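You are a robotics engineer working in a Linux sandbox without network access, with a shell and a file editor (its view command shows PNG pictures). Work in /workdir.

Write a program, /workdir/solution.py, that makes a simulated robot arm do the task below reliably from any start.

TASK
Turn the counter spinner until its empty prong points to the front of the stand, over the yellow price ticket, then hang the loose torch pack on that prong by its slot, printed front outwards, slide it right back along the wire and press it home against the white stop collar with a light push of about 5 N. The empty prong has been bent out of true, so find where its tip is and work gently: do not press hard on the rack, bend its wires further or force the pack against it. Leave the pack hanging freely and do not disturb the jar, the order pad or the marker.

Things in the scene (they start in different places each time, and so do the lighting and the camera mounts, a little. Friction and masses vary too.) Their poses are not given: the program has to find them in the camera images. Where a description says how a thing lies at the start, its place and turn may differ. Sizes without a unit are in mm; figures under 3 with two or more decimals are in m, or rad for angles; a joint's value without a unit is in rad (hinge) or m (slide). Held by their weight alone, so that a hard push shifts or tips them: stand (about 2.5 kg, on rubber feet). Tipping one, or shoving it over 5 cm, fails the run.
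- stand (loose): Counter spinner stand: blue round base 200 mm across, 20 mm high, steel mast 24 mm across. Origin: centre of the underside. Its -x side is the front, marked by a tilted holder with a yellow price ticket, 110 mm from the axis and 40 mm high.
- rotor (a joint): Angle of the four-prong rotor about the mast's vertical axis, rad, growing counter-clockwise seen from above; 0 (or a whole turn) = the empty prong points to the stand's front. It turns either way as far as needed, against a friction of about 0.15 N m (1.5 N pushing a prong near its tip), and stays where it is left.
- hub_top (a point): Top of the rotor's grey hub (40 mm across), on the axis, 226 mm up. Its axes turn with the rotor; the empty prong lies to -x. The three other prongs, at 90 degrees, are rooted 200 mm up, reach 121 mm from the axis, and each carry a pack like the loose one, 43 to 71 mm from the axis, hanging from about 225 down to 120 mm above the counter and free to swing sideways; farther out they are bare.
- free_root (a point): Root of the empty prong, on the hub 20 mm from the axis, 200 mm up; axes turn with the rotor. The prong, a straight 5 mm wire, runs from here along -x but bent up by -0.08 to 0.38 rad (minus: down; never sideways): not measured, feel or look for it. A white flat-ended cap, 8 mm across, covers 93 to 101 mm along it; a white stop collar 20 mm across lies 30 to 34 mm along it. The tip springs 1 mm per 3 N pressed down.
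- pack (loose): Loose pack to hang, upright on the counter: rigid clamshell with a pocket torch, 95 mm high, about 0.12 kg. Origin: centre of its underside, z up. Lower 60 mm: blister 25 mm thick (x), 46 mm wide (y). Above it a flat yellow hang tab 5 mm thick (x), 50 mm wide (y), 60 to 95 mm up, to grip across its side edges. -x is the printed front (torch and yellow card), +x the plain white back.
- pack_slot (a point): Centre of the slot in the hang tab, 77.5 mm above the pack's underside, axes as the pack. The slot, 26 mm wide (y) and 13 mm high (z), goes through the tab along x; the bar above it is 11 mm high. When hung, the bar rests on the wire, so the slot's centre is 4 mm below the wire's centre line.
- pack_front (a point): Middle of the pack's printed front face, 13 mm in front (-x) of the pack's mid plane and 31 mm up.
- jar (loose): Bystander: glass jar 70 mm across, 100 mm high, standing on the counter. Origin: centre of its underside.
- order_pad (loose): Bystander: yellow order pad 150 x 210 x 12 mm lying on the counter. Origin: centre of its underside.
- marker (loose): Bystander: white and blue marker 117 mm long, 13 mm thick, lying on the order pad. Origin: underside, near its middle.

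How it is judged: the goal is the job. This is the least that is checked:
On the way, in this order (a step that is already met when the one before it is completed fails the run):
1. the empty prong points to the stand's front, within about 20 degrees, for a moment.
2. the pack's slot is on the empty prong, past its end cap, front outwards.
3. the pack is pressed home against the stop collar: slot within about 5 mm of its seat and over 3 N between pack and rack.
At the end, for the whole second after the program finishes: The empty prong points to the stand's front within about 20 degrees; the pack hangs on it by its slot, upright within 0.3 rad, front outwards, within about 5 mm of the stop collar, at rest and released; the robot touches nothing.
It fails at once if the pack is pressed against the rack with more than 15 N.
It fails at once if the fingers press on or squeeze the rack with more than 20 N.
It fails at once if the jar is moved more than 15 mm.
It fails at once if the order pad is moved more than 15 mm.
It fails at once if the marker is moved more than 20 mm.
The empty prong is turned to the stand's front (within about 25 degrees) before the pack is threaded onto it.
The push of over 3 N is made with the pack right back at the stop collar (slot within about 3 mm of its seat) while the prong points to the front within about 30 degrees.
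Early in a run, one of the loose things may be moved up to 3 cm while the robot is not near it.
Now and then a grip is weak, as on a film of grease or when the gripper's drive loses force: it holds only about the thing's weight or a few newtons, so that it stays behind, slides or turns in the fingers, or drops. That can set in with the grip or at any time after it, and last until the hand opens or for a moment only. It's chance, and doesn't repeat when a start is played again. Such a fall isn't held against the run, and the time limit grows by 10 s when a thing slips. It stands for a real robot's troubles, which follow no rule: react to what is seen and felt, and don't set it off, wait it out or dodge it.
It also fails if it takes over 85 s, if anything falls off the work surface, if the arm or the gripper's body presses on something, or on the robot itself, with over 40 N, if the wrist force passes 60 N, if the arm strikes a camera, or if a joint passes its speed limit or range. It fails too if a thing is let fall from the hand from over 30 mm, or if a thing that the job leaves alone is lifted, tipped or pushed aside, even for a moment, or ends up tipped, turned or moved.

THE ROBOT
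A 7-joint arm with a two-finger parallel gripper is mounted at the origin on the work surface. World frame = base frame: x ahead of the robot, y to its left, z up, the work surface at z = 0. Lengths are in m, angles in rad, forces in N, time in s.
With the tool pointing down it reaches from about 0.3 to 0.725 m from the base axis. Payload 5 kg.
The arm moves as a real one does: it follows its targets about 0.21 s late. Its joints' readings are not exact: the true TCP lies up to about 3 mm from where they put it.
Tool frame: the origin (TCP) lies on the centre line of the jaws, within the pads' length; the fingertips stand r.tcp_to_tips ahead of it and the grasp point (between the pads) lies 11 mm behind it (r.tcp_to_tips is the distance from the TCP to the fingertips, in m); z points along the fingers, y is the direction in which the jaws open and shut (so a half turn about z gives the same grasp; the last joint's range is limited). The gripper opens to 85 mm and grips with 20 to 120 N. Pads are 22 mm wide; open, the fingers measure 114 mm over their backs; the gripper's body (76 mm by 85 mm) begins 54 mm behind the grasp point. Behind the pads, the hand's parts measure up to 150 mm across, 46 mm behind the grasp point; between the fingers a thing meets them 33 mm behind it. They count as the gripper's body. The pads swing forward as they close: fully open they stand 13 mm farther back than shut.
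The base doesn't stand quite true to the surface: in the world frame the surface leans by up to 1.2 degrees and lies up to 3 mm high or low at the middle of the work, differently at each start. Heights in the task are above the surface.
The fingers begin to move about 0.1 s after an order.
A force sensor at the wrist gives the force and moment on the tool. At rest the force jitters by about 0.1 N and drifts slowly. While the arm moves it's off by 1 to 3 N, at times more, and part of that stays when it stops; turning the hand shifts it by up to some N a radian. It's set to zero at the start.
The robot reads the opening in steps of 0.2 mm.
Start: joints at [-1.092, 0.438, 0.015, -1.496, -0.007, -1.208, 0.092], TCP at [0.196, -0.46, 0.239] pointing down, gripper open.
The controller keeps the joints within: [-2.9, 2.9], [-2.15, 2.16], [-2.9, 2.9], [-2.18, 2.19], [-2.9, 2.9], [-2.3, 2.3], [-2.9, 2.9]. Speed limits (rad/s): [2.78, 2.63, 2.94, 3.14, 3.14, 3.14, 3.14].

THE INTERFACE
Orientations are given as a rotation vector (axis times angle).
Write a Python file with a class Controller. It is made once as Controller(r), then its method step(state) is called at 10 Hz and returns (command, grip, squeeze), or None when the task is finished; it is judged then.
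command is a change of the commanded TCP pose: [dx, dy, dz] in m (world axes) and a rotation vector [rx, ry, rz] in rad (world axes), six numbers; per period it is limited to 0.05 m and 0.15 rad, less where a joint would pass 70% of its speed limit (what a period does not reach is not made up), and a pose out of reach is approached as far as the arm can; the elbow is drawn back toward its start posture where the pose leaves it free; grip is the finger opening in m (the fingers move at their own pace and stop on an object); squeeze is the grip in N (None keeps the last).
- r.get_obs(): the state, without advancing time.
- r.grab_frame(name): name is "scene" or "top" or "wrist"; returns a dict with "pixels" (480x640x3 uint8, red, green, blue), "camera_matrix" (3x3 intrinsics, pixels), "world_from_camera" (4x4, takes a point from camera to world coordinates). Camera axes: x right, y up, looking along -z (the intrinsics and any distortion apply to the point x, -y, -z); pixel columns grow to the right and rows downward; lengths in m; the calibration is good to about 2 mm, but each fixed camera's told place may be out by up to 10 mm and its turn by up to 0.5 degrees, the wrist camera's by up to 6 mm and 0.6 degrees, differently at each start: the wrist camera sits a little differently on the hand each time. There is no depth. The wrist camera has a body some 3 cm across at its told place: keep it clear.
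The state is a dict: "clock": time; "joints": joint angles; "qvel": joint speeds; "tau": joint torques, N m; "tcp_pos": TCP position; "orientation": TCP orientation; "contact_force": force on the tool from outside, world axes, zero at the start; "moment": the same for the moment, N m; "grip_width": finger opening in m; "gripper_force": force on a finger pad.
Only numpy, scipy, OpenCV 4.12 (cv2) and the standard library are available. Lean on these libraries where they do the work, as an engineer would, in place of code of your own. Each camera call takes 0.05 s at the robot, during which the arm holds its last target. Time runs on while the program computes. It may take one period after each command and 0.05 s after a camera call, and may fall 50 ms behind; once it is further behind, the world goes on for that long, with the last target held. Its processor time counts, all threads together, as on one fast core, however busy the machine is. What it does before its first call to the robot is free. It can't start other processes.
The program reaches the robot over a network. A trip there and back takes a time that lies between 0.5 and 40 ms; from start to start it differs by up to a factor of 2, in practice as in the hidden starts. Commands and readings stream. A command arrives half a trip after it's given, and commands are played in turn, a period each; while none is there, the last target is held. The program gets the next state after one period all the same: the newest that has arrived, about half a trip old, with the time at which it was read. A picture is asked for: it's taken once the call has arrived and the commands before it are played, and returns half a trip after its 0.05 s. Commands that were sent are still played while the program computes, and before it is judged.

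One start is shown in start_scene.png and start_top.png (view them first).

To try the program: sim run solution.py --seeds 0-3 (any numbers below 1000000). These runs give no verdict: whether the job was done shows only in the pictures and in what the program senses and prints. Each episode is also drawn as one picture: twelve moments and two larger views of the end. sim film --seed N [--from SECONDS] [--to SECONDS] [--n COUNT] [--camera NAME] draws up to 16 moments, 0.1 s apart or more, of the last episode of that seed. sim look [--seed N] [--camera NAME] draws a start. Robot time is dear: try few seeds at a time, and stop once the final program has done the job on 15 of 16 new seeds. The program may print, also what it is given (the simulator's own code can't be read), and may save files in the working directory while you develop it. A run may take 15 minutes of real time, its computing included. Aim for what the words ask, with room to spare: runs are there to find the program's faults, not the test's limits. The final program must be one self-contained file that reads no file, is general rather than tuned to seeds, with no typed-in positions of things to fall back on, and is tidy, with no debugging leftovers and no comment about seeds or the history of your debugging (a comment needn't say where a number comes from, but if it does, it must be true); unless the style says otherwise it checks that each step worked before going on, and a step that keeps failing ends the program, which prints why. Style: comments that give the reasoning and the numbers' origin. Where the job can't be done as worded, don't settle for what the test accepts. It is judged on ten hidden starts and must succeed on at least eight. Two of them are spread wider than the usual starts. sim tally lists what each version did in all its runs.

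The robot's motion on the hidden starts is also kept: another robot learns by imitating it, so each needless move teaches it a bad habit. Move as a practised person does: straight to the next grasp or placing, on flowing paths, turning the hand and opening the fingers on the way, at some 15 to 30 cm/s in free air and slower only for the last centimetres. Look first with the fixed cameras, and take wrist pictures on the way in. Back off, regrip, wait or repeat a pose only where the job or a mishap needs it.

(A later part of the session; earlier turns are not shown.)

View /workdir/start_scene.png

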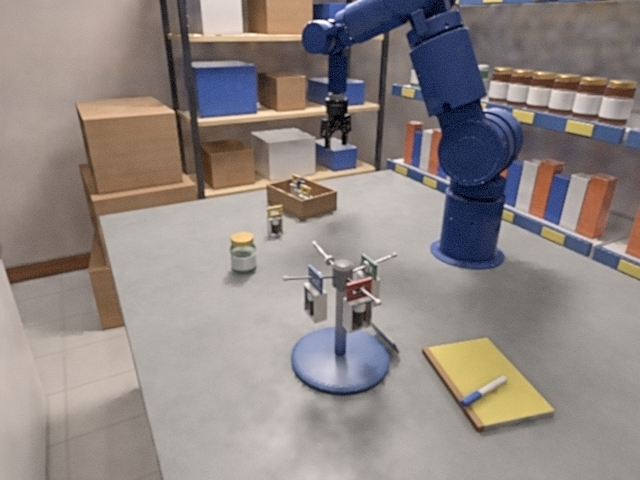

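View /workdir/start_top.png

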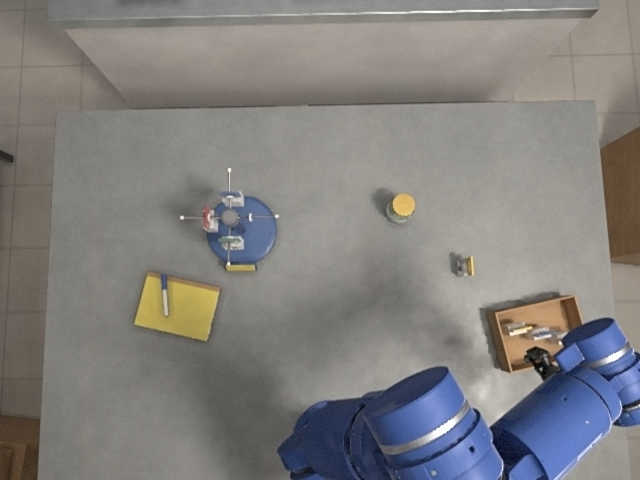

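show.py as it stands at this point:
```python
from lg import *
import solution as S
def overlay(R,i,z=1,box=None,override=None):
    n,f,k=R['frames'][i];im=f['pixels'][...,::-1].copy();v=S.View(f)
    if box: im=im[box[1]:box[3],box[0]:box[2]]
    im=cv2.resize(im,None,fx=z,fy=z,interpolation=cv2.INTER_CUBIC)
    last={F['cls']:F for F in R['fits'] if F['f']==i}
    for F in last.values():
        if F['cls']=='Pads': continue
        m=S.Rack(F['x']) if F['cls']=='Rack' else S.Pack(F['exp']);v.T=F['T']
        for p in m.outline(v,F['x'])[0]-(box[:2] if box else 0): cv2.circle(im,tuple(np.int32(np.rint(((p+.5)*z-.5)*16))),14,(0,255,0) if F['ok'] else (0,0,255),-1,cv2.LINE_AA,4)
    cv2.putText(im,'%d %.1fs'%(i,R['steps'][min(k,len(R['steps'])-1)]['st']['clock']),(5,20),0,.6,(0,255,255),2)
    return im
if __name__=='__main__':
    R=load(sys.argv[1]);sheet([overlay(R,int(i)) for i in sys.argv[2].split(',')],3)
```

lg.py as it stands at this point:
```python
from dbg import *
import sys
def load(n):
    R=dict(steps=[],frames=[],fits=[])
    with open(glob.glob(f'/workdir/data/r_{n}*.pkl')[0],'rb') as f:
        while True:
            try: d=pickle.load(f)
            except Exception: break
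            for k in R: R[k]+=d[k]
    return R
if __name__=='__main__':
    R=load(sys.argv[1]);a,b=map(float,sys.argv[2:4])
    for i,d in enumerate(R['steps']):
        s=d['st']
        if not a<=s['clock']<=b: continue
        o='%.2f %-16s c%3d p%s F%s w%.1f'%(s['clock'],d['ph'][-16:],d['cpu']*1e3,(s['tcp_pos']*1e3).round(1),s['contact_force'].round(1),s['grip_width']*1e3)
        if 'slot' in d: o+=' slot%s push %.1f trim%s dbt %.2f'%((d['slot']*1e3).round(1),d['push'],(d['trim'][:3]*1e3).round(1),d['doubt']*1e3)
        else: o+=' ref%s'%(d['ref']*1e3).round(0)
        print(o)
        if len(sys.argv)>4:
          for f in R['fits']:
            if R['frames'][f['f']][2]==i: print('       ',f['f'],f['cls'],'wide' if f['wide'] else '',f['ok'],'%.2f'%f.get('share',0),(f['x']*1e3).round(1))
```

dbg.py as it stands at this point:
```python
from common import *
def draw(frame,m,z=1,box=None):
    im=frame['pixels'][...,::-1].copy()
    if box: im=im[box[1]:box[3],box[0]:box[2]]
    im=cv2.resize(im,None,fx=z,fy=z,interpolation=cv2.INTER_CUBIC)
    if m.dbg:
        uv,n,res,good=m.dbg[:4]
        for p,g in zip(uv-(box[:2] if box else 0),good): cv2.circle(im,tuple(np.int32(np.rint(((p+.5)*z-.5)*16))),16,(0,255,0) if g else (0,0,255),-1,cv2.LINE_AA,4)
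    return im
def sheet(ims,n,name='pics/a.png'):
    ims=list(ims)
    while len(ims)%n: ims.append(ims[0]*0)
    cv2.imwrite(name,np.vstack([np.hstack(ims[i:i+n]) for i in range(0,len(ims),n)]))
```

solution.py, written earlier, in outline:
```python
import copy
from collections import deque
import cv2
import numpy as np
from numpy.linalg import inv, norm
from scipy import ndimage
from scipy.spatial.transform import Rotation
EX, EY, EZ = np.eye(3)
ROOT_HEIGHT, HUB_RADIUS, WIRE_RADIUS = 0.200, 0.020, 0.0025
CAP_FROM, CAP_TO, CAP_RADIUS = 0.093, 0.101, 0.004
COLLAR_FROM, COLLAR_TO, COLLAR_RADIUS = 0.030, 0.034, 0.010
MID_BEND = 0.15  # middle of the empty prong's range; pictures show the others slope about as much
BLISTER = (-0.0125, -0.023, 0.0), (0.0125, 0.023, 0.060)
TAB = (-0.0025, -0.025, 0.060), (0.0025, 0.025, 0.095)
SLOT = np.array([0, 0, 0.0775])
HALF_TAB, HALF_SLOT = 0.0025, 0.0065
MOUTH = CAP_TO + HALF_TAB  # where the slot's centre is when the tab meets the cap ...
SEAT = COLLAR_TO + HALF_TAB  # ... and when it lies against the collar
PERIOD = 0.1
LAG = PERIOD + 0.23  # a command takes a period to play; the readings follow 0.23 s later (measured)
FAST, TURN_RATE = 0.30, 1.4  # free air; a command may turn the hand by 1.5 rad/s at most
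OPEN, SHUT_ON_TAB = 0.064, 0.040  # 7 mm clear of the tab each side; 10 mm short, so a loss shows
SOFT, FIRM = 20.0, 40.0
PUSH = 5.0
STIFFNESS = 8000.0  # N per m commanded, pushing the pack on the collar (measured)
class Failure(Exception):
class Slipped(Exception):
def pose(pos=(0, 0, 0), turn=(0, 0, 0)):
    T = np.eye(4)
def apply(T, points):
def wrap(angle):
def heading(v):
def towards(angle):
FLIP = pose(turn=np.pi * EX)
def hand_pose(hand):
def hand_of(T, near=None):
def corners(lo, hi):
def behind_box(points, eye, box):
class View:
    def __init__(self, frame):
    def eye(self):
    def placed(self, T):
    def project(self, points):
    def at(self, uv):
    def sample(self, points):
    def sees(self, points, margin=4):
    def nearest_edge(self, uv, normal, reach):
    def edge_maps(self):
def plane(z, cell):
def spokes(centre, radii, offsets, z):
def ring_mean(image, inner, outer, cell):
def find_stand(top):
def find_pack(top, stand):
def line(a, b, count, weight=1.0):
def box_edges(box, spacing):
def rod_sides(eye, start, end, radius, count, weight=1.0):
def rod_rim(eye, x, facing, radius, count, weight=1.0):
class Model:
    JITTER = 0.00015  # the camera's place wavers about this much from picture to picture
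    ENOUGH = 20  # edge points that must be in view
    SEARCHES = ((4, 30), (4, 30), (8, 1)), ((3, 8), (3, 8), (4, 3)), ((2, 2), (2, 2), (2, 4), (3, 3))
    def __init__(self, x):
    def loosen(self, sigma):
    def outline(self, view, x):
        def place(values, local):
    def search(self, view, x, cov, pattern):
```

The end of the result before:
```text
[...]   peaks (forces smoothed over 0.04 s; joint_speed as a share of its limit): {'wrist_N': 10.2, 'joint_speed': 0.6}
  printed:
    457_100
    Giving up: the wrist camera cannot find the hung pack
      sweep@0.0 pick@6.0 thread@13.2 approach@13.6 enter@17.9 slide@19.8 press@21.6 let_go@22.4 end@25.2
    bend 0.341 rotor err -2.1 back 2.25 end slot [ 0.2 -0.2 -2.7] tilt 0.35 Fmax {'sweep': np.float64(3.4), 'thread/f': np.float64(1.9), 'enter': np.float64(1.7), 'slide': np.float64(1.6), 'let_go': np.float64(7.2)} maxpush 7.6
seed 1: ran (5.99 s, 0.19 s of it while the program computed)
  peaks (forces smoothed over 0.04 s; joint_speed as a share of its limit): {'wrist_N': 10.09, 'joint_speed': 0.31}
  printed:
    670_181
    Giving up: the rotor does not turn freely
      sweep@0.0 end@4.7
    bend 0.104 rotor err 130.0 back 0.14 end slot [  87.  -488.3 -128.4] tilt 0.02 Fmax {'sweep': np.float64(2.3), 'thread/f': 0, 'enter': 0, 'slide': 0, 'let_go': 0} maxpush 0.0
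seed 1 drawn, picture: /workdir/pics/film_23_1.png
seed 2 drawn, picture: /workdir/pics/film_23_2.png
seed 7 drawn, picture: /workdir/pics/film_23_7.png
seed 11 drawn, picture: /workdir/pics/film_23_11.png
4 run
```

```bash
cd /workdir; export OPENBLAS_NUM_THREADS=1; python3 -c "
from show import *
ims=[]
for n in('475','580','457'):
    R=load(n);N=len(R['frames']);ims+=[overlay(R,i) for i in(N-6,N-1)]
R=load('670');N=len(R['frames']);ims+=[overlay(R,i) for i in(N-3,N-2,N-1)]
sheet(ims,3)"; python3 lg.py 670 2.6 6 f| cut -c1-170;python3 lg.py 475 17.4 21 f| cut -c1-170; python3 lg.py 580 17.4 20| cut -c1-170;  python3 lg.py 457 21 25.3 f| cut -c1-170
```

View /workdir/pics/a.png

```text
2.67 tor/sweep/follow c  3 p[560.4 -11.1 314.3] F[0.3 1.  1.2] w0.0 ref[647.  96. 326. 201. -52.   0.]
2.77 tor/sweep/follow c  3 p[579.2  11.9 318.3] F[-0.3  1.   0.6] w0.0 ref[665. 119. 330. 258. -54.   0.]
2.87 tor/sweep/follow c265 p[598.2  35.1 322.5] F[ 0.4  1.5 -0.2] w0.0 ref[665. 112. 315. 264. -44.   0.]
        3 Rack wide False 0.54 [ 670.   181.   200.  5637.4  150.   150.   150.   150. ]
3.02 tor/sweep/follow c  1 p[626.4  71.3 327.3] F[1.1 1.4 0.2] w0.0 ref[663. 101. 298. 264. -32.   0.]
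3.12 tor/sweep/follow c177 p[637.8  86.3 327.7] F[0.2 0.8 0.5] w0.0 ref[675.  90. 287. 264. -62.   0.]
        4 Rack wide True 0.91 [ 686.7  172.1  194.7 5611.9  106.7  158.3  114.1  156.9]
3.28 tor/sweep/follow c  1 p[654.3 104.  324.6] F[0.9 1.9 0.1] w0.0 ref[676.  88. 285. 264. -66.   0.]
3.38 tor/sweep/follow c 89 p[660.5 108.7 318.3] F[0.5 1.3 0.2] w0.0 ref[673.  81. 266. 264. -55.   0.]
        5 Rack  True 0.87 [ 686.7  172.   194.6 5611.7  104.7  171.4  115.5  158.2]
3.55 tor/sweep/follow c  1 p[665.5 107.  304.8] F[ 0.1  2.2 -0.6] w0.0 ref[670.  74. 247. 264. -43.   0.]
3.65 tor/sweep/follow c 77 p[671.  100.3 298. ] F[0.5 1.4 0. ] w0.0 ref[667.  74. 232. 264. -34.   0.]
        6 Rack  True 0.90 [ 686.7  171.9  194.7 5611.8  104.4  179.7  115.5  158.1]
3.82 tor/sweep/follow c  1 p[672.5  86.2 280.3] F[ 0.5  0.7 -0.3] w0.0 ref[664.  75. 218. 264. -25.   0.]
3.92 tor/sweep/follow c172 p[673.4  82.7 271. ] F[-0.1  1.2 -0.1] w0.0 ref[661.  75. 203. 264. -17.   0.]
        7 Rack  False 0.04 [ 686.7  171.9  194.7 5611.8  104.4  179.7  115.5  158.1]
        7 Rack wide False 0.04 [ 686.7  171.9  194.7 5611.8  104.4  179.7  115.5  158.1]
4.08 tor/sweep/follow c  1 p[670.   77.6 249.7] F[ 0.   1.  -0.4] w0.0 ref[660.  76. 195. 264. -13.   0.]
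4.18 tor/sweep/follow c  2 p[668.8  75.2 238.6] F[0.3 0.9 0.3] w0.0 ref[646.  81. 195. 264.   0.   0.]
4.28 tor/sweep/follow c  1 p[666.9  72.6 226.2] F[ 0.5  1.  -0.1] w0.0 ref[633.  88. 195. 264.   0.   0.]
4.38 tor/sweep/follow c  1 p[663.   71.5 213.7] F[0.5 1.  0.2] w0.0 ref[621.  97. 195. 264.   0.   0.]
4.48 tor/sweep/follow c  0 p[657.1  74.4 203.1] F[0.6 1.1 0.3] w0.0 ref[610. 108. 195. 264.   0.   0.]
4.58 tor/sweep/follow c  1 p[648.3  79.2 192.5] F[ 0.7  0.6 -0.2] w0.0 ref[601. 120. 195. 264.   0.   0.]
4.68                  c  0 p[638.4  84.7 187.4] F[ 4.  -0.2 10.8] w-0.0 ref[601. 120. 195. 264.   0.   0.]
17.45 ead/slide/follow c 15 p[391.2  32.  198.3] F[ 0.4  0.3 -2.1] w49.2 slot[58.6 -0.2 -1.8] push -0.6 trim[-0.  -0.2 -0.5] dbt 0.34
17.55 ead/slide/follow c 13 p[394.7  30.5 196.8] F[-0.1  0.2 -1.4] w49.2 slot[54.6  0.5 -2.2] push -0.0 trim[-0.  -0.2 -0.5] dbt 0.34
17.65 ead/slide/follow c  5 p[399.1  29.3 195.8] F[ 0.   0.  -1.2] w49.2 slot[50.   0.6 -2. ] push -0.1 trim[ 0.  -0.1 -0.5] dbt 0.34
17.75 ead/slide/follow c  6 p[403.1  28.3 194.6] F[-0.  0. -2.] w49.2 slot[45.6  0.6 -2.1] push -0.3 trim[-0.  -0.  -0.5] dbt 0.34
17.85 press/arrive     c  5 p[405.9  27.7 193.3] F[ 0.   0.2 -1.3] w49.2 slot[42.5  0.5 -2.6] push 0.0 trim[-0.   0.1 -0.5] dbt 0.34
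17.95 press            c  7 p[407.8  27.6 192.5] F[-0.   0.  -1.6] w49.2 slot[40.5  0.1 -3. ] push -0.0 trim[ 0.   0.1 -0.4] dbt 0.34
18.05 press            c  4 p[409.2  27.6 192.1] F[ 0.2  0.2 -1.2] w49.2 slot[39.1 -0.2 -3. ] push -0.2 trim[ 0.   0.  -0.4] dbt 0.34
18.15 press            c  4 p[410.1  26.8 192. ] F[ 0.2  0.2 -1.5] w49.2 slot[38.   0.4 -2.8] push -0.1 trim[ 0.   0.1 -0.5] dbt 0.34
18.25 press            c  3 p[410.8  25.9 191.9] F[-0.5  0.7 -0.8] w49.2 slot[37.2  1.1 -2.6] push 0.7 trim[ 0.   0.3 -0.5] dbt 0.34
18.35 press            c  5 p[410.7  25.3 191.8] F[-2.9  1.7  0.1] w49.2 slot[37.1  1.7 -2.8] push 3.5 trim[ 0.1  0.6 -0.6] dbt 0.34
18.45 press            c  6 p[410.6  24.9 191.7] F[-5.3  2.8  0.7] w49.2 slot[37.   2.1 -2.9] push 6.2 trim[ 0.2  1.  -0.6] dbt 0.34
18.55 press            c  6 p[410.6  24.5 191.6] F[-6.2  3.   0.7] w49.2 slot[37.   2.5 -2.9] push 7.0 trim[ 0.3  1.5 -0.6] dbt 0.34
18.65 _let_go/let_go   c  4 p[410.6  24.6 191.6] F[-5.9  2.2  0.6] w49.2 ref[ 411.   27.  192. -243.  263.    2.]
18.75 _let_go/let_go   c  2 p[410.6  24.6 191.6] F[-5.3  0.9 -0.3] w49.2 ref[ 411.   27.  192. -243.  263.    2.]
18.85 go/let_go/follow c  2 p[411.   24.8 191.8] F[0.3 0.3 0.1] w61.0 ref[ 411.   27.  207. -243.  263.    2.]
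18.95 go/let_go/follow c  2 p[411.2  25.9 192. ] F[ 0.1  0.4 -0.2] w64.0 ref[ 411.   27.  222. -243.  263.    2.]
19.05 go/let_go/follow c  1 p[411.9  27.6 192.3] F[-0.4  0.1 -0.3] w64.0 ref[ 411.   27.  237. -243.  263.    2.]
19.15 go/let_go/follow c  2 p[411.   28.6 194.5] F[ 0.1  0.2 -0.3] w64.0 ref[ 411.   27.  252. -243.  263.    2.]
19.25 go/let_go/arrive c  3 p[410.3  29.1 200.4] F[-0.1 -0.2 -0.6] w64.0 ref[ 411.   27.  252. -243.  263.    2.]
19.35 go/let_go/arrive c  2 p[410.7  29.2 212.3] F[-0.3 -0.1 -0.4] w64.0 ref[ 411.   27.  252. -243.  263.    2.]
19.45 go/let_go/arrive c  3 p[411.9  29.2 226.7] F[-0.1  0.5 -0.2] w64.0 ref[ 411.   27.  252. -243.  263.    2.]
19.55 st/wait_for/hold c384 p[412.4  29.2 238.3] F[0.2 0.2 0.2] w64.0 ref[ 411.   27.  252. -243.  263.    2.]
        43 Rack wide True 0.86 [ 467.6   13.3  196.9 2900.8  260.7  205.6  158.1  147.9]
        43 Pack wide False 0.62 [0. 0. 0. 0. 0. 0.]
19.72 st/wait_for/hold c  3 p[411.9  29.1 248.1] F[ 0.  -0.3  0.3] w64.0 ref[ 411.   27.  252. -243.  263.    2.]
19.82 st/wait_for/hold c216 p[411.3  29.1 249.6] F[ 0.1  0.1 -0. ] w64.0 ref[ 411.   27.  252. -243.  263.    2.]
        44 Rack  True 0.87 [ 467.6   13.3  196.8 2901.   259.7  210.8  157.6  147.1]
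        44 Pack wide False 0.59 [0. 0. 0. 0. 0. 0.]
19.98 st/wait_for/hold c  2 p[410.9  29.1 250.5] F[ 0.1  0.2 -0.1] w64.0 ref[ 411.   27.  252. -243.  263.    2.]
20.07 st/wait_for/hold c296 p[411.   29.1 250.8] F[ 0.   0.1 -0.3] w64.0 ref[ 411.   27.  252. -243.  263.    2.]
        45 Rack  True 0.85 [ 467.7   13.3  196.7 2901.2  258.9  213.7  157.3  146.6]
        45 Pack wide False 0.64 [0. 0. 0. 0. 0. 0.]
20.24 st/wait_for/hold c  3 p[411.2  29.1 251.3] F[-0.   0.2 -0.4] w64.0 ref[ 411.   27.  252. -243.  263.    2.]
20.34 st/wait_for/hold c405 p[411.2  29.  251.5] F[-0.  -0.  -0.3] w64.0 ref[ 411.   27.  252. -243.  263.    2.]
        46 Rack  True 0.88 [ 467.7   13.3  196.8 2901.5  258.4  215.5  157.2  146. ]
        46 Pack wide True 0.67 [-1.3 -0.1 -1.4 51.1 -1.6 14.4]
20.56 st/wait_for/hold c  2 p[411.4  28.4 251.7] F[ 0.1  0.1 -0.2] w64.0 ref[ 411.   27.  252. -243.  263.    2.]
20.66 st/wait_for/hold c328 p[411.4  28.4 251.7] F[ 0.1  0.4 -0.3] w64.0 ref[ 411.   27.  252. -243.  263.    2.]
        47 Rack  True 0.86 [ 467.7   13.3  196.8 2901.5  257.9  216.7  157.1  145.8]
        47 Pack  False 0.64 [-1.3 -0.1 -1.4 51.1 -1.6 14.4]
        47 Pack wide True 0.65 [-1.6 -0.1 -2.  57.1  1.   8.5]
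20.82 _let_go/hold     c277 p[411.2  26.9 251.9] F[-0.1  0.1  0. ] w64.0 ref[ 411.   27.  252. -243.  263.    2.]
        48 Pack  False 0.60 [-1.6 -0.1 -2.  57.1  1.   8.5]
        48 Pack wide False 0.63 [-1.6 -0.1 -2.  57.1  1.   8.5]
20.98 _let_go/hold     c159 p[411.1  26.2 251.9] F[ 0.1  0.1 -0.1] w64.0 ref[ 411.   27.  252. -243.  263.    2.]
        49 Pack  False 0.61 [-1.6 -0.1 -2.  57.1  1.   8.5]
        49 Pack wide False 0.58 [-1.6 -0.1 -2.  57.1  1.   8.5]
17.43 ead/slide/follow c  7 p[503.5 162.9 203.3] F[-0.4 -0.1 -0.8] w49.5 slot[50.2  0.1 -2. ] push 0.2 trim[-0.   0.4 -0.5] dbt 0.48
17.53 ead/slide/follow c  7 p[507.7 162.8 201.9] F[-0.4  0.5 -1.2] w49.5 slot[45.9 -0.1 -2.1] push 0.1 trim[-0.   0.4 -0.5] dbt 0.48
17.63 press/arrive     c  7 p[510.5 162.6 200.3] F[-0.1  0.1 -1. ] w49.5 slot[42.7 -0.2 -2.7] push -0.2 trim[-0.   0.3 -0.5] dbt 0.48
17.73 press/arrive     c  2 p[512.4 162.3 199.3] F[-0.1  0.1  0.2] w49.5 slot[40.6 -0.  -3. ] push 0.2 trim[ 0.   0.3 -0.4] dbt 0.48
17.83 press            c  4 p[513.7 162.1 199. ] F[-0.1  0.2 -0.7] w49.5 slot[39.2  0.  -2.9] push -0.1 trim[ 0.   0.3 -0.4] dbt 0.48
17.93 press            c  3 p[514.6 162.  198.8] F[-0.3  0.4 -0.9] w49.5 slot[38.3  0.  -2.8] push 0.0 trim[ 0.   0.3 -0.5] dbt 0.48
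18.03 press            c  4 p[515.1 162.  198.7] F[-0.3  0.2 -0.8] w49.5 slot[37.8  0.  -2.7] push 0.1 trim[-0.   0.3 -0.5] dbt 0.48
18.13 press            c  5 p[515.5 162.  198.6] F[-0.5  0.2 -1. ] w49.5 slot[37.4 -0.  -2.7] push 0.2 trim[-0.   0.3 -0.6] dbt 0.48
18.23 press            c  5 p[515.7 161.9 198.4] F[-0.5  0.1 -0.5] w49.5 slot[37.1  0.  -2.8] push 0.3 trim[-0.   0.3 -0.6] dbt 0.48
18.33 press            c  3 p[515.9 161.9 198.3] F[-0.4  0.1 -0.3] w49.5 slot[36.9  0.  -2.9] push 0.3 trim[-0.   0.3 -0.6] dbt 0.48
18.43 press            c  5 p[516.  161.9 198.3] F[-0.4  0.1 -0. ] w49.5 slot[36.8  0.  -2.9] push 0.4 trim[-0.   0.3 -0.7] dbt 0.48
18.53 press            c  6 p[516.1 161.9 198.2] F[-0.2  0.3  0.5] w49.5 slot[36.7  0.  -2.9] push 0.4 trim[-0.   0.3 -0.7] dbt 0.48
18.63 press            c  4 p[516.1 161.8 198. ] F[-0.5  0.2  1.5] w49.5 slot[36.6  0.1 -3.1] push 1.0 trim[-0.   0.4 -0.7] dbt 0.48
18.73 press            c  3 p[516.2 161.9 197.9] F[-0.8  0.2  1.5] w49.5 slot[36.5  0.  -3.2] push 1.3 trim[-0.   0.4 -0.6] dbt 0.48
18.83 press            c  4 p[516.3 161.8 197.9] F[-0.9  0.2  1.4] w49.5 slot[36.4  0.1 -3.1] push 1.3 trim[-0.   0.4 -0.6] dbt 0.48
18.93 press            c  4 p[516.4 161.8 197.8] F[-1.4  0.2  1.2] w49.5 slot[36.3  0.  -3.2] push 1.7 trim[-0.   0.4 -0.6] dbt 0.48
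19.03 press            c  6 p[516.5 161.8 197.8] F[-1.5 -0.   0.8] w49.5 slot[36.2  0.  -3.1] push 1.6 trim[-0.   0.4 -0.5] dbt 0.48
19.13 press            c  3 p[516.6 161.9 197.8] F[-1.4 -0.1  0.6] w49.5 slot[36.1  0.  -3.1] push 1.5 trim[ 0.   0.4 -0.5] dbt 0.48
19.23 press            c  5 p[516.7 161.9 197.8] F[-1.7 -0.1  0.5] w49.5 slot[35.9  0.  -3.1] push 1.7 trim[ 0.   0.4 -0.5] dbt 0.48
19.33 press            c  3 p[516.8 161.8 197.7] F[-1.6 -0.1  0.4] w49.5 slot[35.8  0.  -3.1] push 1.6 trim[ 0.   0.4 -0.5] dbt 0.48
19.43 press            c  4 p[517.  161.9 197.7] F[-1.7 -0.1  0.4] w49.5 slot[35.7 -0.  -3.1] push 1.7 trim[ 0.   0.4 -0.5] dbt 0.48
19.53 press            c  6 p[517.1 161.8 197.7] F[-1.8  0.1  0.3] w49.5 slot[35.6  0.  -3.1] push 1.7 trim[ 0.   0.4 -0.4] dbt 0.48
19.63 press            c  5 p[517.2 161.8 197.7] F[-1.9  0.1  0.2] w49.5 slot[35.5 -0.  -3.1] push 1.8 trim[ 0.   0.4 -0.4] dbt 0.48
19.73 press            c  3 p[517.5 161.9 197.8] F[-1.8  0.2 -0.6] w49.5 slot[35.3 -0.1 -2.9] push 1.6 trim[ 0.   0.4 -0.5] dbt 0.48
19.83 press            c  5 p[517.9 162.  197.9] F[-1.8  0.3 -1. ] w49.5 slot[34.9 -0.2 -2.6] push 1.5 trim[-0.   0.3 -0.5] dbt 0.48
19.93 press            c  4 p[518.  162.  197.9] F[-1.9  0.2 -0.7] w49.5 slot[34.8 -0.2 -2.6] push 1.6 trim[-0.   0.3 -0.6] dbt 0.48
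21.01 ead/slide/follow c176 p[388.8 106.4 207.1] F[ 0.3 -0.  -1. ] w49.2 slot[68.3 -0.4  0.3] push 0.1 trim[ 0.4  0.2 -0.5] dbt 0.46
        58 HeldPack  True 0.90 [ -0.3  -0.    0.3  -7.9 -17.3  -4.5]
        58 Rack  False 0.57 [ 474.2   84.5  194.5 2892.1  344.   218.7  147.5  122.4]
        58 Rack wide False 0.44 [ 474.2   84.5  194.5 2892.1  344.   218.7  147.5  122.4]
21.17 ead/slide/follow c  9 p[397.1 104.3 202.7] F[ 0.9 -0.5 -0.8] w49.2 slot[58.7 -0.5 -1. ] push -0.4 trim[ 0.3  0.2 -0.5] dbt 0.46
21.27 ead/slide/follow c 12 p[400.7 102.9 200.4] F[ 0.8 -0.2 -1.1] w49.2 slot[54.3  0.  -1.9] push -0.4 trim[ 0.3  0.2 -0.5] dbt 0.46
21.37 ead/slide/follow c  3 p[404.8 101.7 198.8] F[ 0.3 -0.3 -1.1] w49.2 slot[49.7  0.2 -1.9] push 0.0 trim[ 0.3  0.2 -0.5] dbt 0.46
21.47 ead/slide/follow c  4 p[408.7 100.9 197.3] F[ 0.9 -0.2 -1.4] w49.2 slot[45.5 -0.  -2. ] push -0.5 trim[ 0.3  0.2 -0.5] dbt 0.46
21.57 press/arrive     c  2 p[411.5 100.2 195.9] F[ 0.4 -0.1 -1.2] w49.2 slot[42.3 -0.  -2.4] push 0.2 trim[ 0.3  0.2 -0.5] dbt 0.46
21.67 press            c  6 p[413.2  99.7 194.9] F[ 0.3  0.2 -1.3] w49.2 slot[40.2  0.  -2.7] push 0.3 trim[ 0.3  0.2 -0.5] dbt 0.46
21.77 press            c  4 p[414.5  99.4 194.4] F[ 0.4  0.1 -1.3] w49.2 slot[38.9  0.  -2.8] push 0.3 trim[ 0.3  0.2 -0.5] dbt 0.46
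21.87 press            c  5 p[415.4  99.2 194.1] F[ 0.2  0.  -1.1] w49.2 slot[37.9 -0.  -2.7] push 0.4 trim[ 0.3  0.2 -0.6] dbt 0.46
21.97 press            c  3 p[416.   99.  193.9] F[ 0.3  0.1 -1.2] w49.2 slot[37.3 -0.  -2.7] push 0.4 trim[ 0.2  0.2 -0.6] dbt 0.46
22.07 press            c  6 p[416.2  99.  193.7] F[-1.1  0.2 -0.2] w49.2 slot[37.  -0.  -2.8] push 2.0 trim[ 0.2  0.2 -0.7] dbt 0.46
22.17 press            c  4 p[416.3  99.  193.6] F[-3.7  0.3  1.4] w49.2 slot[36.9 -0.1 -2.8] push 4.9 trim[ 0.2  0.2 -0.7] dbt 0.46
22.27 press            c  5 p[416.4  99.  193.6] F[-6.1  0.5  2.7] w49.2 slot[36.8 -0.1 -2.8] push 7.6 trim[ 0.2  0.2 -0.7] dbt 0.46
22.37 _let_go/let_go   c  3 p[416.3  99.1 193.6] F[-4.8  0.7  1.9] w49.2 ref[ 416.   99.  194. -241.  360.   11.]
22.47 _let_go/let_go   c  1 p[416.4  99.1 193.6] F[-6.5  0.6  3. ] w49.2 ref[ 416.   99.  194. -241.  360.   11.]
22.57 go/let_go/follow c  2 p[416.7  98.9 193.5] F[ 0.7 -0.1  0.2] w59.7 ref[ 416.   99.  209. -241.  360.   11.]
22.67 go/let_go/follow c  4 p[416.8  98.9 193.5] F[ 0.4 -0.1  0. ] w64.0 ref[ 416.   99.  224. -241.  360.   11.]
22.77 go/let_go/follow c  2 p[416.9  98.9 193.4] F[ 0.5 -0.1  0. ] w64.0 ref[ 416.   99.  239. -241.  360.   11.]
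22.87 go/let_go/follow c  3 p[414.9  98.7 194.8] F[ 0.7 -0.3 -0.4] w64.0 ref[ 416.   99.  254. -241.  360.   11.]
22.97 go/let_go/arrive c  3 p[412.9  98.3 201.8] F[ 0.5  0.3 -0.4] w64.0 ref[ 416.   99.  254. -241.  360.   11.]
23.07 go/let_go/arrive c  3 p[414.5  98.6 214.5] F[ 0.1 -0.1 -0.2] w64.0 ref[ 416.   99.  254. -241.  360.   11.]
23.17 go/let_go/arrive c  3 p[416.3  99.  228.6] F[0.1 0.3 0.2] w64.0 ref[ 416.   99.  254. -241.  360.   11.]
23.27 st/wait_for/hold c381 p[416.9  99.2 239.8] F[ 0.7 -0.5  0.1] w64.0 ref[ 416.   99.  254. -241.  360.   11.]
        59 Rack  False 0.63 [ 474.2   84.5  194.5 2892.1  344.   218.7  147.5  122.4]
        59 Rack wide False 0.64 [ 474.2   84.5  194.5 2892.1  344.   218.7  147.5  122.4]
        59 Pack wide False 0.56 [0. 0. 0. 0. 0. 0.]
23.43 st/wait_for/hold c  4 p[416.6  99.1 249.9] F[ 0.7 -0.   0.4] w64.0 ref[ 416.   99.  254. -241.  360.   11.]
23.53 st/wait_for/hold c319 p[416.2  99.  251.8] F[ 0.3  0.2 -0.1] w64.0 ref[ 416.   99.  254. -241.  360.   11.]
        60 Rack  True 0.74 [ 474.    84.6  194.5 2894.8  343.   213.7  146.6  134.4]
        60 Pack wide False 0.65 [0. 0. 0. 0. 0. 0.]
23.70 st/wait_for/hold c  2 p[415.8  98.9 252.7] F[ 0.4  0.2 -0.1] w64.0 ref[ 416.   99.  254. -241.  360.   11.]
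23.80 st/wait_for/hold c397 p[415.8  98.9 253.1] F[ 0.2  0.1 -0.1] w64.0 ref[ 416.   99.  254. -241.  360.   11.]
        61 Rack  True 0.68 [ 474.    84.6  194.5 2895.2  342.3  210.2  146.4  133.2]
        61 Pack wide False 0.64 [0. 0. 0. 0. 0. 0.]
23.97 st/wait_for/hold c  2 p[415.9  99.  253.6] F[ 0.4 -0.  -0.2] w64.0 ref[ 416.   99.  254. -241.  360.   11.]
24.07 st/wait_for/hold c652 p[416.   99.  253.8] F[ 0.4  0.  -0.1] w64.0 ref[ 416.   99.  254. -241.  360.   11.]
        62 Rack  True 0.71 [ 474.    84.7  194.5 2895.5  341.8  208.1  146.4  132.5]
        62 Pack wide False 0.57 [0. 0. 0. 0. 0. 0.]
24.37 st/wait_for/hold c  2 p[416.   99.  253.9] F[ 0.3  0.2 -0.1] w64.0 ref[ 416.   99.  254. -241.  360.   11.]
24.47 st/wait_for/hold c320 p[416.1  99.  253.9] F[ 0.2  0.1 -0. ] w64.0 ref[ 416.   99.  254. -241.  360.   11.]
        63 Rack  True 0.72 [ 474.    84.7  194.5 2895.7  341.3  207.2  146.3  132.1]
        63 Pack wide False 0.56 [0. 0. 0. 0. 0. 0.]
24.73 st/wait_for/hold c  1 p[416.2  99.1 254. ] F[ 0.2 -0.  -0.1] w64.0 ref[ 416.   99.  254. -241.  360.   11.]
24.83 st/wait_for/hold c323 p[416.2  99.  254. ] F[ 0.2 -0.1 -0.1] w64.0 ref[ 416.   99.  254. -241.  360.   11.]
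        64 Rack  True 0.71 [ 474.    84.7  194.5 2895.5  340.8  206.4  146.3  131.9]
        64 Pack wide False 0.59 [0. 0. 0. 0. 0. 0.]
25.06 st/wait_for/hold c  2 p[416.3  99.1 254. ] F[ 0.4 -0.1 -0.2] w64.0 ref[ 416.   99.  254. -241.  360.   11.]
25.16                  c  0 p[416.3  99.1 254. ] F[ 0.4 -0.2 -0.1] w64.0 ref[ 416.   99.  254. -241.  360.   11.]
```

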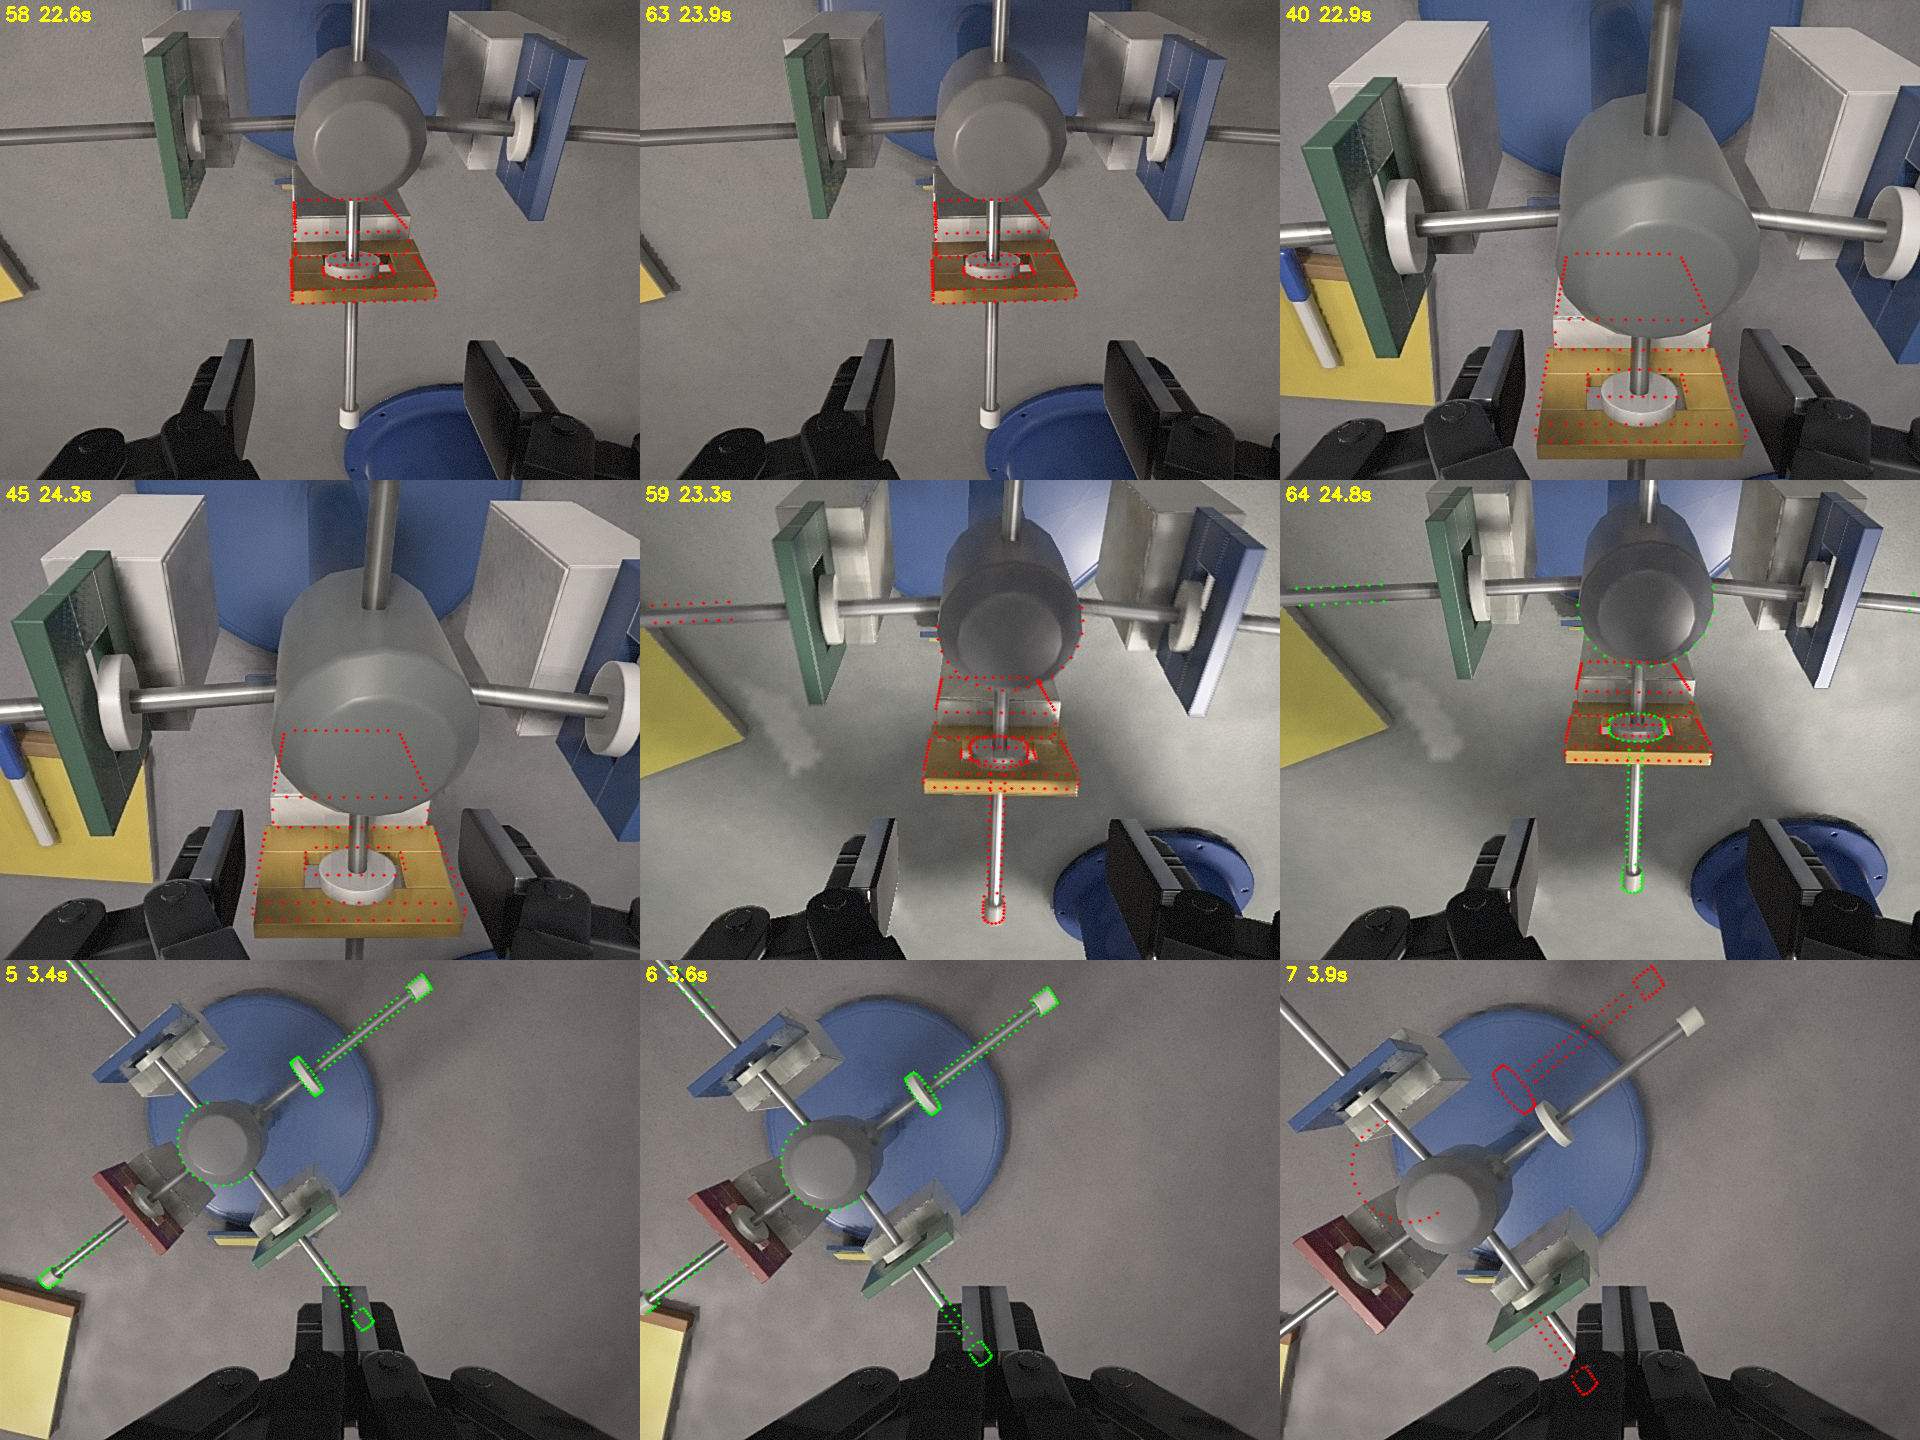

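```bash
cd /workdir; export OPENBLAS_NUM_THREADS=1; python3 - <<'E'
from lg import *
R=load('457')
for i,d in enumerate(R['steps']):
    s=d['st']
    if 5.5<s['clock']<20 and i%2==0: print('%.1f'%s['clock'],d['ph'][-20:],(s['tcp_pos']*1e3).round(),d['ref'][3:].round(2),'%.2f'%d['back'],s['joints'].round(2),(d['trim']*1e3).round(1),(d['slot']*1e3).round(1) if 'slot' in d else '','%.0f'%s['gripper_force'])
R=load('580');print([(round(d['st']['clock'],1),round(d['st']['gripper_force'],1)) for d in R['steps'][95::4]])
E
cat > t7.py <<'E'
from dbg import *
from solution import *
E=[pickle.load(open(f,'rb')) for f in sorted(glob.glob('data/e1*'))]
for e,ii in zip(E,((7,8,9),(10,11,12),(11,12,13))):
    for i in ii:
        try: a,f,m=find_stand(View(e[1][i][0]));print(a,np.degrees([f,m]))
        except Failure as x: print(x)
E
python3 t7.py
```

```text
5.5 n_rotor/sweep/follow [482. 184. 202.] [0.22 0.   0.  ] 0.00 [ 0.29  0.46  0.22 -1.57 -0.11 -1.13  0.33] [ 0.  -0.6 -0.4 -0.7  2.7 -0.8]  1
5.7 n_rotor/sweep/follow [482. 180. 224.] [0.22 0.   0.  ] 0.00 [ 0.29  0.44  0.22 -1.52 -0.1  -1.2   0.32] [ 0.1 -0.5 -0.3 -0.7  2.2 -0.5]  0
6.0 pick/follow [483. 179. 278.] [ 0.22 -0.    0.  ] 0.00 [ 0.3   0.4   0.21 -1.43 -0.09 -1.32  0.3 ] [-0.  -0.4 -0.3 -0.6  2.1 -0.3]  0
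6.3 pick/follow [479. 173. 306.] [ 0.22 -0.    0.  ] 0.00 [ 0.29  0.37  0.21 -1.38 -0.08 -1.4   0.28] [-0.1 -0.3 -0.3 -0.9  2.  -0.1]  0
6.5 pick/follow [472. 140. 314.] [ 0.22 -0.    0.  ] 0.00 [ 0.26  0.34  0.17 -1.41 -0.06 -1.4   0.22] [-0.1 -0.3 -0.3 -1.   2.  -0. ]  0
6.8 pick/follow [460.  87. 307.] [ 0.22 -0.    0.  ] 0.00 [ 0.19  0.3   0.12 -1.49 -0.04 -1.36  0.1 ] [-0.1 -0.3 -0.3 -1.   1.9  0. ]  0
7.1 pick/follow [448.  31. 299.] [ 0.22 -0.01  0.  ] 0.00 [ 0.12  0.27  0.06 -1.55 -0.02 -1.32 -0.03] [-0.1 -0.3 -0.3 -0.9  1.8  0. ]  0
7.3 pick/follow [436. -28. 291.] [ 0.22 -0.01  0.  ] 0.00 [ 0.03  0.26  0.   -1.6  -0.   -1.29 -0.17] [-0.1 -0.3 -0.4 -0.9  1.7  0. ]  0
7.6 pick/follow [424. -83. 284.] [ 0.22 -0.01 -0.  ] 0.00 [-0.06  0.26 -0.04 -1.62  0.01 -1.26 -0.32] [-0.  -0.3 -0.4 -0.8  1.7  0.1]  0
7.8 pick/follow [ 412. -134.  261.] [ 0.22 -0.01 -0.  ] 0.00 [-0.16  0.29 -0.08 -1.66  0.03 -1.19 -0.45] [-0.  -0.3 -0.5 -0.7  1.8  0.1]  0
8.1 pick/follow [ 402. -176.  222.] [-0.06 -0.01 -0.  ] 0.00 [-0.24  0.34 -0.1  -1.71  0.04 -1.08 -0.56] [-0.  -0.2 -0.6 -0.7  1.9  0.2]  0
8.4 pick/follow [ 395. -204.  192.] [-0.34 -0.01 -0.  ] 0.00 [-0.3   0.4  -0.12 -1.73  0.06 -1.01 -0.57] [ 0.  -0.1 -0.7 -0.3  2.   0.2]  0
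8.7 pick/follow [ 388. -214.  179.] [-0.06 -0.01 -0.  ] 0.13 [-0.29  0.43 -0.16 -1.73  0.08 -0.98 -0.42] [ 0.2 -0.1 -0.8  0.4  1.8  0.1]  0
8.9 pick/follow [ 387. -214.  177.] [ 0.22 -0.01 -0.  ] 0.31 [-0.28  0.44 -0.18 -1.73  0.09 -0.98 -0.3 ] [ 1.6  0.4 -0.9 -4.4 -0.2 -0.3]  0
9.2 pick/follow [ 393. -213.  176.] [ 0.5  -0.01 -0.  ] 0.49 [-0.29  0.44 -0.15 -1.73  0.08 -0.97 -0.4 ] [ 1.8  0.7 -0.9 -5.5 -0.6 -0.4]  0
9.4 pick/follow [ 394. -213.  175.] [ 0.78 -0.    0.  ] 0.65 [-0.33  0.43 -0.09 -1.74  0.05 -0.97 -0.63] [ 1.8  0.7 -0.8 -4.7 -0.7 -0.5]  0
9.7 pick/follow [ 394. -213.  175.] [ 1.06 -0.    0.  ] 0.76 [-0.38  0.41 -0.03 -1.76  0.02 -0.97 -0.88] [ 1.7  0.7 -0.7 -3.7 -0.7 -0.7]  0
10.0 pick/follow [ 394. -213.  174.] [1.34 0.   0.  ] 0.76 [-0.42  0.4   0.02 -1.77 -0.   -0.97 -1.14] [ 1.7  0.7 -0.6 -2.7 -0.6 -0.8]  0
10.2 pick/follow [ 394. -213.  174.] [1.62 0.01 0.  ] 0.76 [-0.46  0.39  0.07 -1.79 -0.03 -0.97 -1.4 ] [ 1.6  0.7 -0.5 -1.7 -0.4 -0.9]  0
10.5 pick/follow [ 393. -212.  174.] [1.9  0.01 0.  ] 0.76 [-0.49  0.38  0.11 -1.8  -0.05 -0.97 -1.66] [ 1.5  0.7 -0.4 -0.7 -0.2 -1.1]  0
10.8 pick/follow [ 393. -212.  173.] [ 2.18  0.01 -0.  ] 0.86 [-0.51  0.37  0.15 -1.82 -0.07 -0.97 -1.92] [ 1.5  0.7 -0.3  0.3  0.1 -1.2]  0
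11.0 pick/follow [ 393. -212.  173.] [ 2.46  0.02 -0.01] 1.03 [-0.54  0.36  0.18 -1.84 -0.08 -0.96 -2.18] [ 1.4  0.7 -0.2  1.2  0.5 -1.2]  0
11.3 pick/follow [ 392. -211.  172.] [ 2.5   0.02 -0.01] 1.23 [-0.56  0.34  0.22 -1.85 -0.09 -0.95 -2.45] [ 1.4  0.7 -0.1  2.2  0.8 -1.2]  0
11.6 pick/follow [ 392. -211.  169.] [ 2.5   0.02 -0.01] 1.46 [-0.58  0.34  0.24 -1.87 -0.09 -0.93 -2.68] [ 1.4  0.7 -0.   3.5  1.2 -1. ]  0
11.8 pick/follow [ 393. -212.  154.] [ 2.5   0.02 -0.01] 1.69 [-0.59  0.36  0.24 -1.91 -0.11 -0.87 -2.77] [ 1.3  0.8 -0.1  4.6  1.  -0.9]  0
12.1 pick/follow [ 393. -210.  116.] [ 2.5   0.02 -0.01] 1.95 [-0.59  0.42  0.25 -1.95 -0.13 -0.77 -2.77] [ 1.1  0.8 -0.1  4.9  1.  -0.7]  0
12.4 pick/arrive [ 393. -210.   87.] [ 2.49  0.02 -0.01] 2.25 [-0.58  0.47  0.24 -1.97 -0.15 -0.69 -2.76] [ 0.9  0.7 -0.1  4.6  1.  -0.3]  0
12.6 pick/arrive [ 392. -211.   72.] [ 2.49  0.02 -0.01] 2.25 [-0.57  0.5   0.22 -1.99 -0.16 -0.65 -2.75] [ 0.7  0.7 -0.1  4.   1.1  0. ]  0
12.8 pick/shut [ 391. -210.   63.] [ 2.49  0.02 -0.01] 2.25 [-0.57  0.52  0.22 -1.99 -0.17 -0.62 -2.74] [ 0.4  0.5 -0.1  2.5  1.5  0.3]  0
13.0 pick/shut [ 391. -211.   62.] [ 2.49  0.02 -0.01] 2.25 [-0.57  0.52  0.21 -2.   -0.17 -0.62 -2.74] [ 0.1  0.3 -0.1  0.8  1.9  0.3]  0
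13.2 thread/follow [ 391. -211.   62.] [ 2.49  0.02 -0.01] 2.25 [-0.57  0.52  0.21 -2.   -0.17 -0.62 -2.74] [-0.   0.2  0.3 -0.5  2.3  0.1] [ -57.2  306.2 -107.7] 21
13.4 thread/follow [ 388. -210.   68.] [ 2.49  0.02 -0.01] 2.25 [-0.57  0.51  0.21 -2.   -0.16 -0.64 -2.74] [ 0.2  0.1  0.6 -1.1  2.7 -0.2] [ -53.   306.1 -103.8] 45
13.7 read/approach/follow [ 387. -212.   86.] [ 2.22  0.06 -0.01] 2.25 [-0.57  0.47  0.22 -1.98 -0.15 -0.68 -2.76] [ 0.4  0.1  0.6 -1.   2.8 -0.5] [-45.1 308.3 -86.9] 45
13.9 read/approach/follow [ 390. -212.  120.] [ 1.94  0.1  -0.01] 2.25 [-0.58  0.41  0.22 -1.95 -0.12 -0.77 -2.72] [ 0.4  0.1  0.6 -0.7  2.7 -0.6] [-34.1 307.7 -54.6] 45
14.2 read/approach/follow [ 392. -212.  156.] [ 1.66  0.14 -0.01] 2.25 [-0.53  0.34  0.18 -1.92 -0.1  -0.83 -2.55] [ 0.3  0.1  0.6 -0.7  2.7 -0.5] [-21.  306.5 -21.4] 45
14.5 read/approach/follow [ 389. -205.  186.] [ 1.39  0.18 -0.01] 2.25 [-0.43  0.29  0.1  -1.9  -0.11 -0.88 -2.26] [ 0.3  0.1  0.6 -0.7  2.7 -0.5] [ -5.7 299.8   4.1] 45
14.7 read/approach/follow [ 385. -189.  203.] [ 1.11  0.22 -0.  ] 2.25 [-0.3   0.26  0.04 -1.9  -0.14 -0.92 -1.93] [ 0.3  0.1  0.6 -0.3  2.7 -0.4] [  8.  285.3  17.2] 45
14.9 read/approach/follow [ 373. -156.  215.] [ 0.83  0.26 -0.  ] 2.25 [-0.14  0.24 -0.02 -1.92 -0.18 -0.98 -1.5 ] [ 0.2  0.1  0.6 -0.5  2.9 -0.3] [ 30.6 255.4  20.2] 45
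15.2 read/approach/follow [ 357. -129.  221.] [0.55 0.3  0.  ] 2.25 [-0.03  0.24 -0.05 -1.91 -0.2  -1.06 -1.16] [ 0.2  0.1  0.6 -0.2  3.  -0.3] [ 52.8 232.7  16.1] 45
15.4 read/approach/follow [345. -97. 233.] [0.28 0.34 0.  ] 2.25 [ 0.08  0.25 -0.07 -1.87 -0.18 -1.18 -0.8 ] [ 0.2  0.1  0.5 -0.4  3.1 -0.3] [ 74.8 204.   20.2] 45
15.6 read/approach/follow [333. -70. 240.] [0.   0.38 0.01] 2.25 [ 0.13  0.27 -0.08 -1.81 -0.13 -1.29 -0.54] [ 0.1  0.1  0.5 -0.2  3.3 -0.3] [ 93.3 181.4  19.4] 45
15.9 read/approach/follow [319. -36. 249.] [-0.24  0.42  0.01] 2.25 [ 0.17  0.3  -0.09 -1.74 -0.05 -1.4  -0.25] [ 0.1  0.1  0.4 -0.4  3.5 -0.3] [115.8 152.5  18.8] 45
16.1 read/approach/follow [308.  -9. 256.] [-0.24  0.42  0.01] 2.25 [ 0.18  0.32 -0.11 -1.7   0.04 -1.48 -0.03] [ 0.1  0.1  0.4 -0.2  3.6 -0.4] [134.  129.6  18.7] 45
16.3 read/approach/follow [299.  22. 262.] [-0.24  0.42  0.01] 2.25 [ 0.19  0.33 -0.12 -1.67  0.13 -1.53  0.17] [ 0.   0.1  0.3 -0.8  4.  -0.6] [150.9 102.3  18.1] 45
16.6 read/approach/follow [298.  47. 263.] [-0.22  0.4   0.01] 2.25 [ 0.21  0.33 -0.12 -1.66  0.18 -1.53  0.29] [-0.1  0.1  0.1 -1.2  4.5 -0.8] [159.7  75.7  18.2] 45
16.9 read/approach/follow [301.  76. 257.] [-0.22  0.4   0.01] 2.25 [ 0.25  0.35 -0.09 -1.65  0.2  -1.53  0.35] [-0.   0.  -0.2 -1.1  4.6 -1. ] [160.3  48.3  13.8] 45
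17.1 read/approach/follow [309.  97. 249.] [-0.22  0.4   0.01] 2.25 [ 0.28  0.37 -0.06 -1.64  0.21 -1.51  0.39] [-0.   0.  -0.2 -1.1  4.1 -0.8] [154.1  26.3   8.3] 45
17.4 read/approach/follow [317. 111. 242.] [-0.22  0.39  0.01] 2.25 [ 0.29  0.39 -0.04 -1.63  0.21 -1.49  0.42] [-0.1  0.1 -0.3 -0.9  3.4 -0.6] [147.2  12.3   5.9] 45
17.7 read/approach/follow [326. 118. 237.] [-0.23  0.38  0.01] 2.25 [ 0.29  0.41 -0.03 -1.61  0.21 -1.48  0.43] [-0.1  0.  -0.3 -0.8  2.7 -0.7] [139.1   3.2   4. ] 45
17.9 thread/enter [336. 119. 232.] [-0.24  0.36  0.01] 2.25 [ 0.28  0.43 -0.02 -1.6   0.2  -1.47  0.43] [ 0.  -0.4 -0.3 -1.5  2.  -1.2] [127.9  -0.4   4.5] 45
18.2 thread/enter [345. 116. 226.] [-0.24  0.36  0.01] 2.25 [ 0.27  0.44 -0.02 -1.59  0.19 -1.45  0.43] [ 0.1 -0.3 -0.3 -1.2  1.6 -1.1] [116.9   0.8   3.1] 45
18.5 thread/enter [352. 115. 223.] [-0.24  0.36  0.01] 2.25 [ 0.27  0.44 -0.01 -1.59  0.19 -1.43  0.44] [-0.1 -0.3 -0.7 -1.   1.9 -1.2] [109.4  -0.1   2.8] 45
18.7 thread/enter [354. 115. 221.] [-0.24  0.36  0.01] 2.25 [ 0.27  0.44 -0.01 -1.59  0.18 -1.42  0.44] [-0.6 -0.2 -1.1 -1.   2.7 -1.6] [106.3   0.1   1.4] 45
18.9 thread/enter [354. 114. 220.] [-0.24  0.36  0.01] 2.25 [ 0.26  0.44 -0.01 -1.6   0.18 -1.42  0.44] [-0.7 -0.1 -1.2 -0.7  2.8 -1.4] [106.2   0.5   0.2] 45
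19.1 thread/enter [354. 114. 219.] [-0.24  0.36  0.01] 2.25 [ 0.26  0.44 -0.   -1.6   0.18 -1.42  0.44] [-0.6  0.1 -1.  -0.4  2.4 -0.9] [106.2   0.5  -0.5] 45
19.3 thread/enter [354. 114. 218.] [-0.24  0.36  0.01] 2.25 [ 0.26  0.44  0.   -1.6   0.18 -1.42  0.44] [-0.3  0.3 -0.7 -0.1  1.6 -0.2] [105.3   0.8  -1.3] 45
19.5 thread/enter [355. 113. 217.] [-0.24  0.36  0.01] 2.25 [ 0.25  0.44  0.01 -1.6   0.18 -1.42  0.44] [ 0.5  0.6 -0.2  0.4 -0.3  0.9] [104.6   1.3  -2.1] 45
19.7 thread/enter [357. 113. 218.] [-0.24  0.36  0.01] 2.25 [ 0.25  0.44  0.01 -1.6   0.17 -1.42  0.45] [ 1.2  0.8  0.1  0.8 -1.7  1.8] [103.    0.6  -1. ] 45
[(11.3, 28.9), (11.9, 28.9), (12.3, 28.9), (12.8, 28.9), (13.3, 28.9), (13.8, 28.9), (14.3, 28.9), (14.9, 28.9), (15.4, 28.9), (15.9, 28.9), (16.3, 28.9), (16.9, 28.9), (17.3, 28.9), (17.7, 29.0), (18.1, 29.0), (18.5, 29.0), (18.9, 28.9), (19.3, 28.9), (19.7, 28.9), (20.1, 28.7), (20.5, 29.1), (20.9, 29.1), (21.3, 29.0), (21.7, 28.9), (22.1, 28.7), (22.5, 28.5), (22.9, 0.0), (23.5, 0.0), (24.1, 0.0), (24.6, 0.0)]
[0.469 0.016] [169.  17.]
the stand's base is not in the top picture
the stand's base is not in the top picture
the stand's base is not in the top picture
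[0.58  0.166] [125. 281.]
the stand's base is not in the top picture
the stand's base is not in the top picture
the stand's base is not in the top picture
the stand's base is not in the top picture
```

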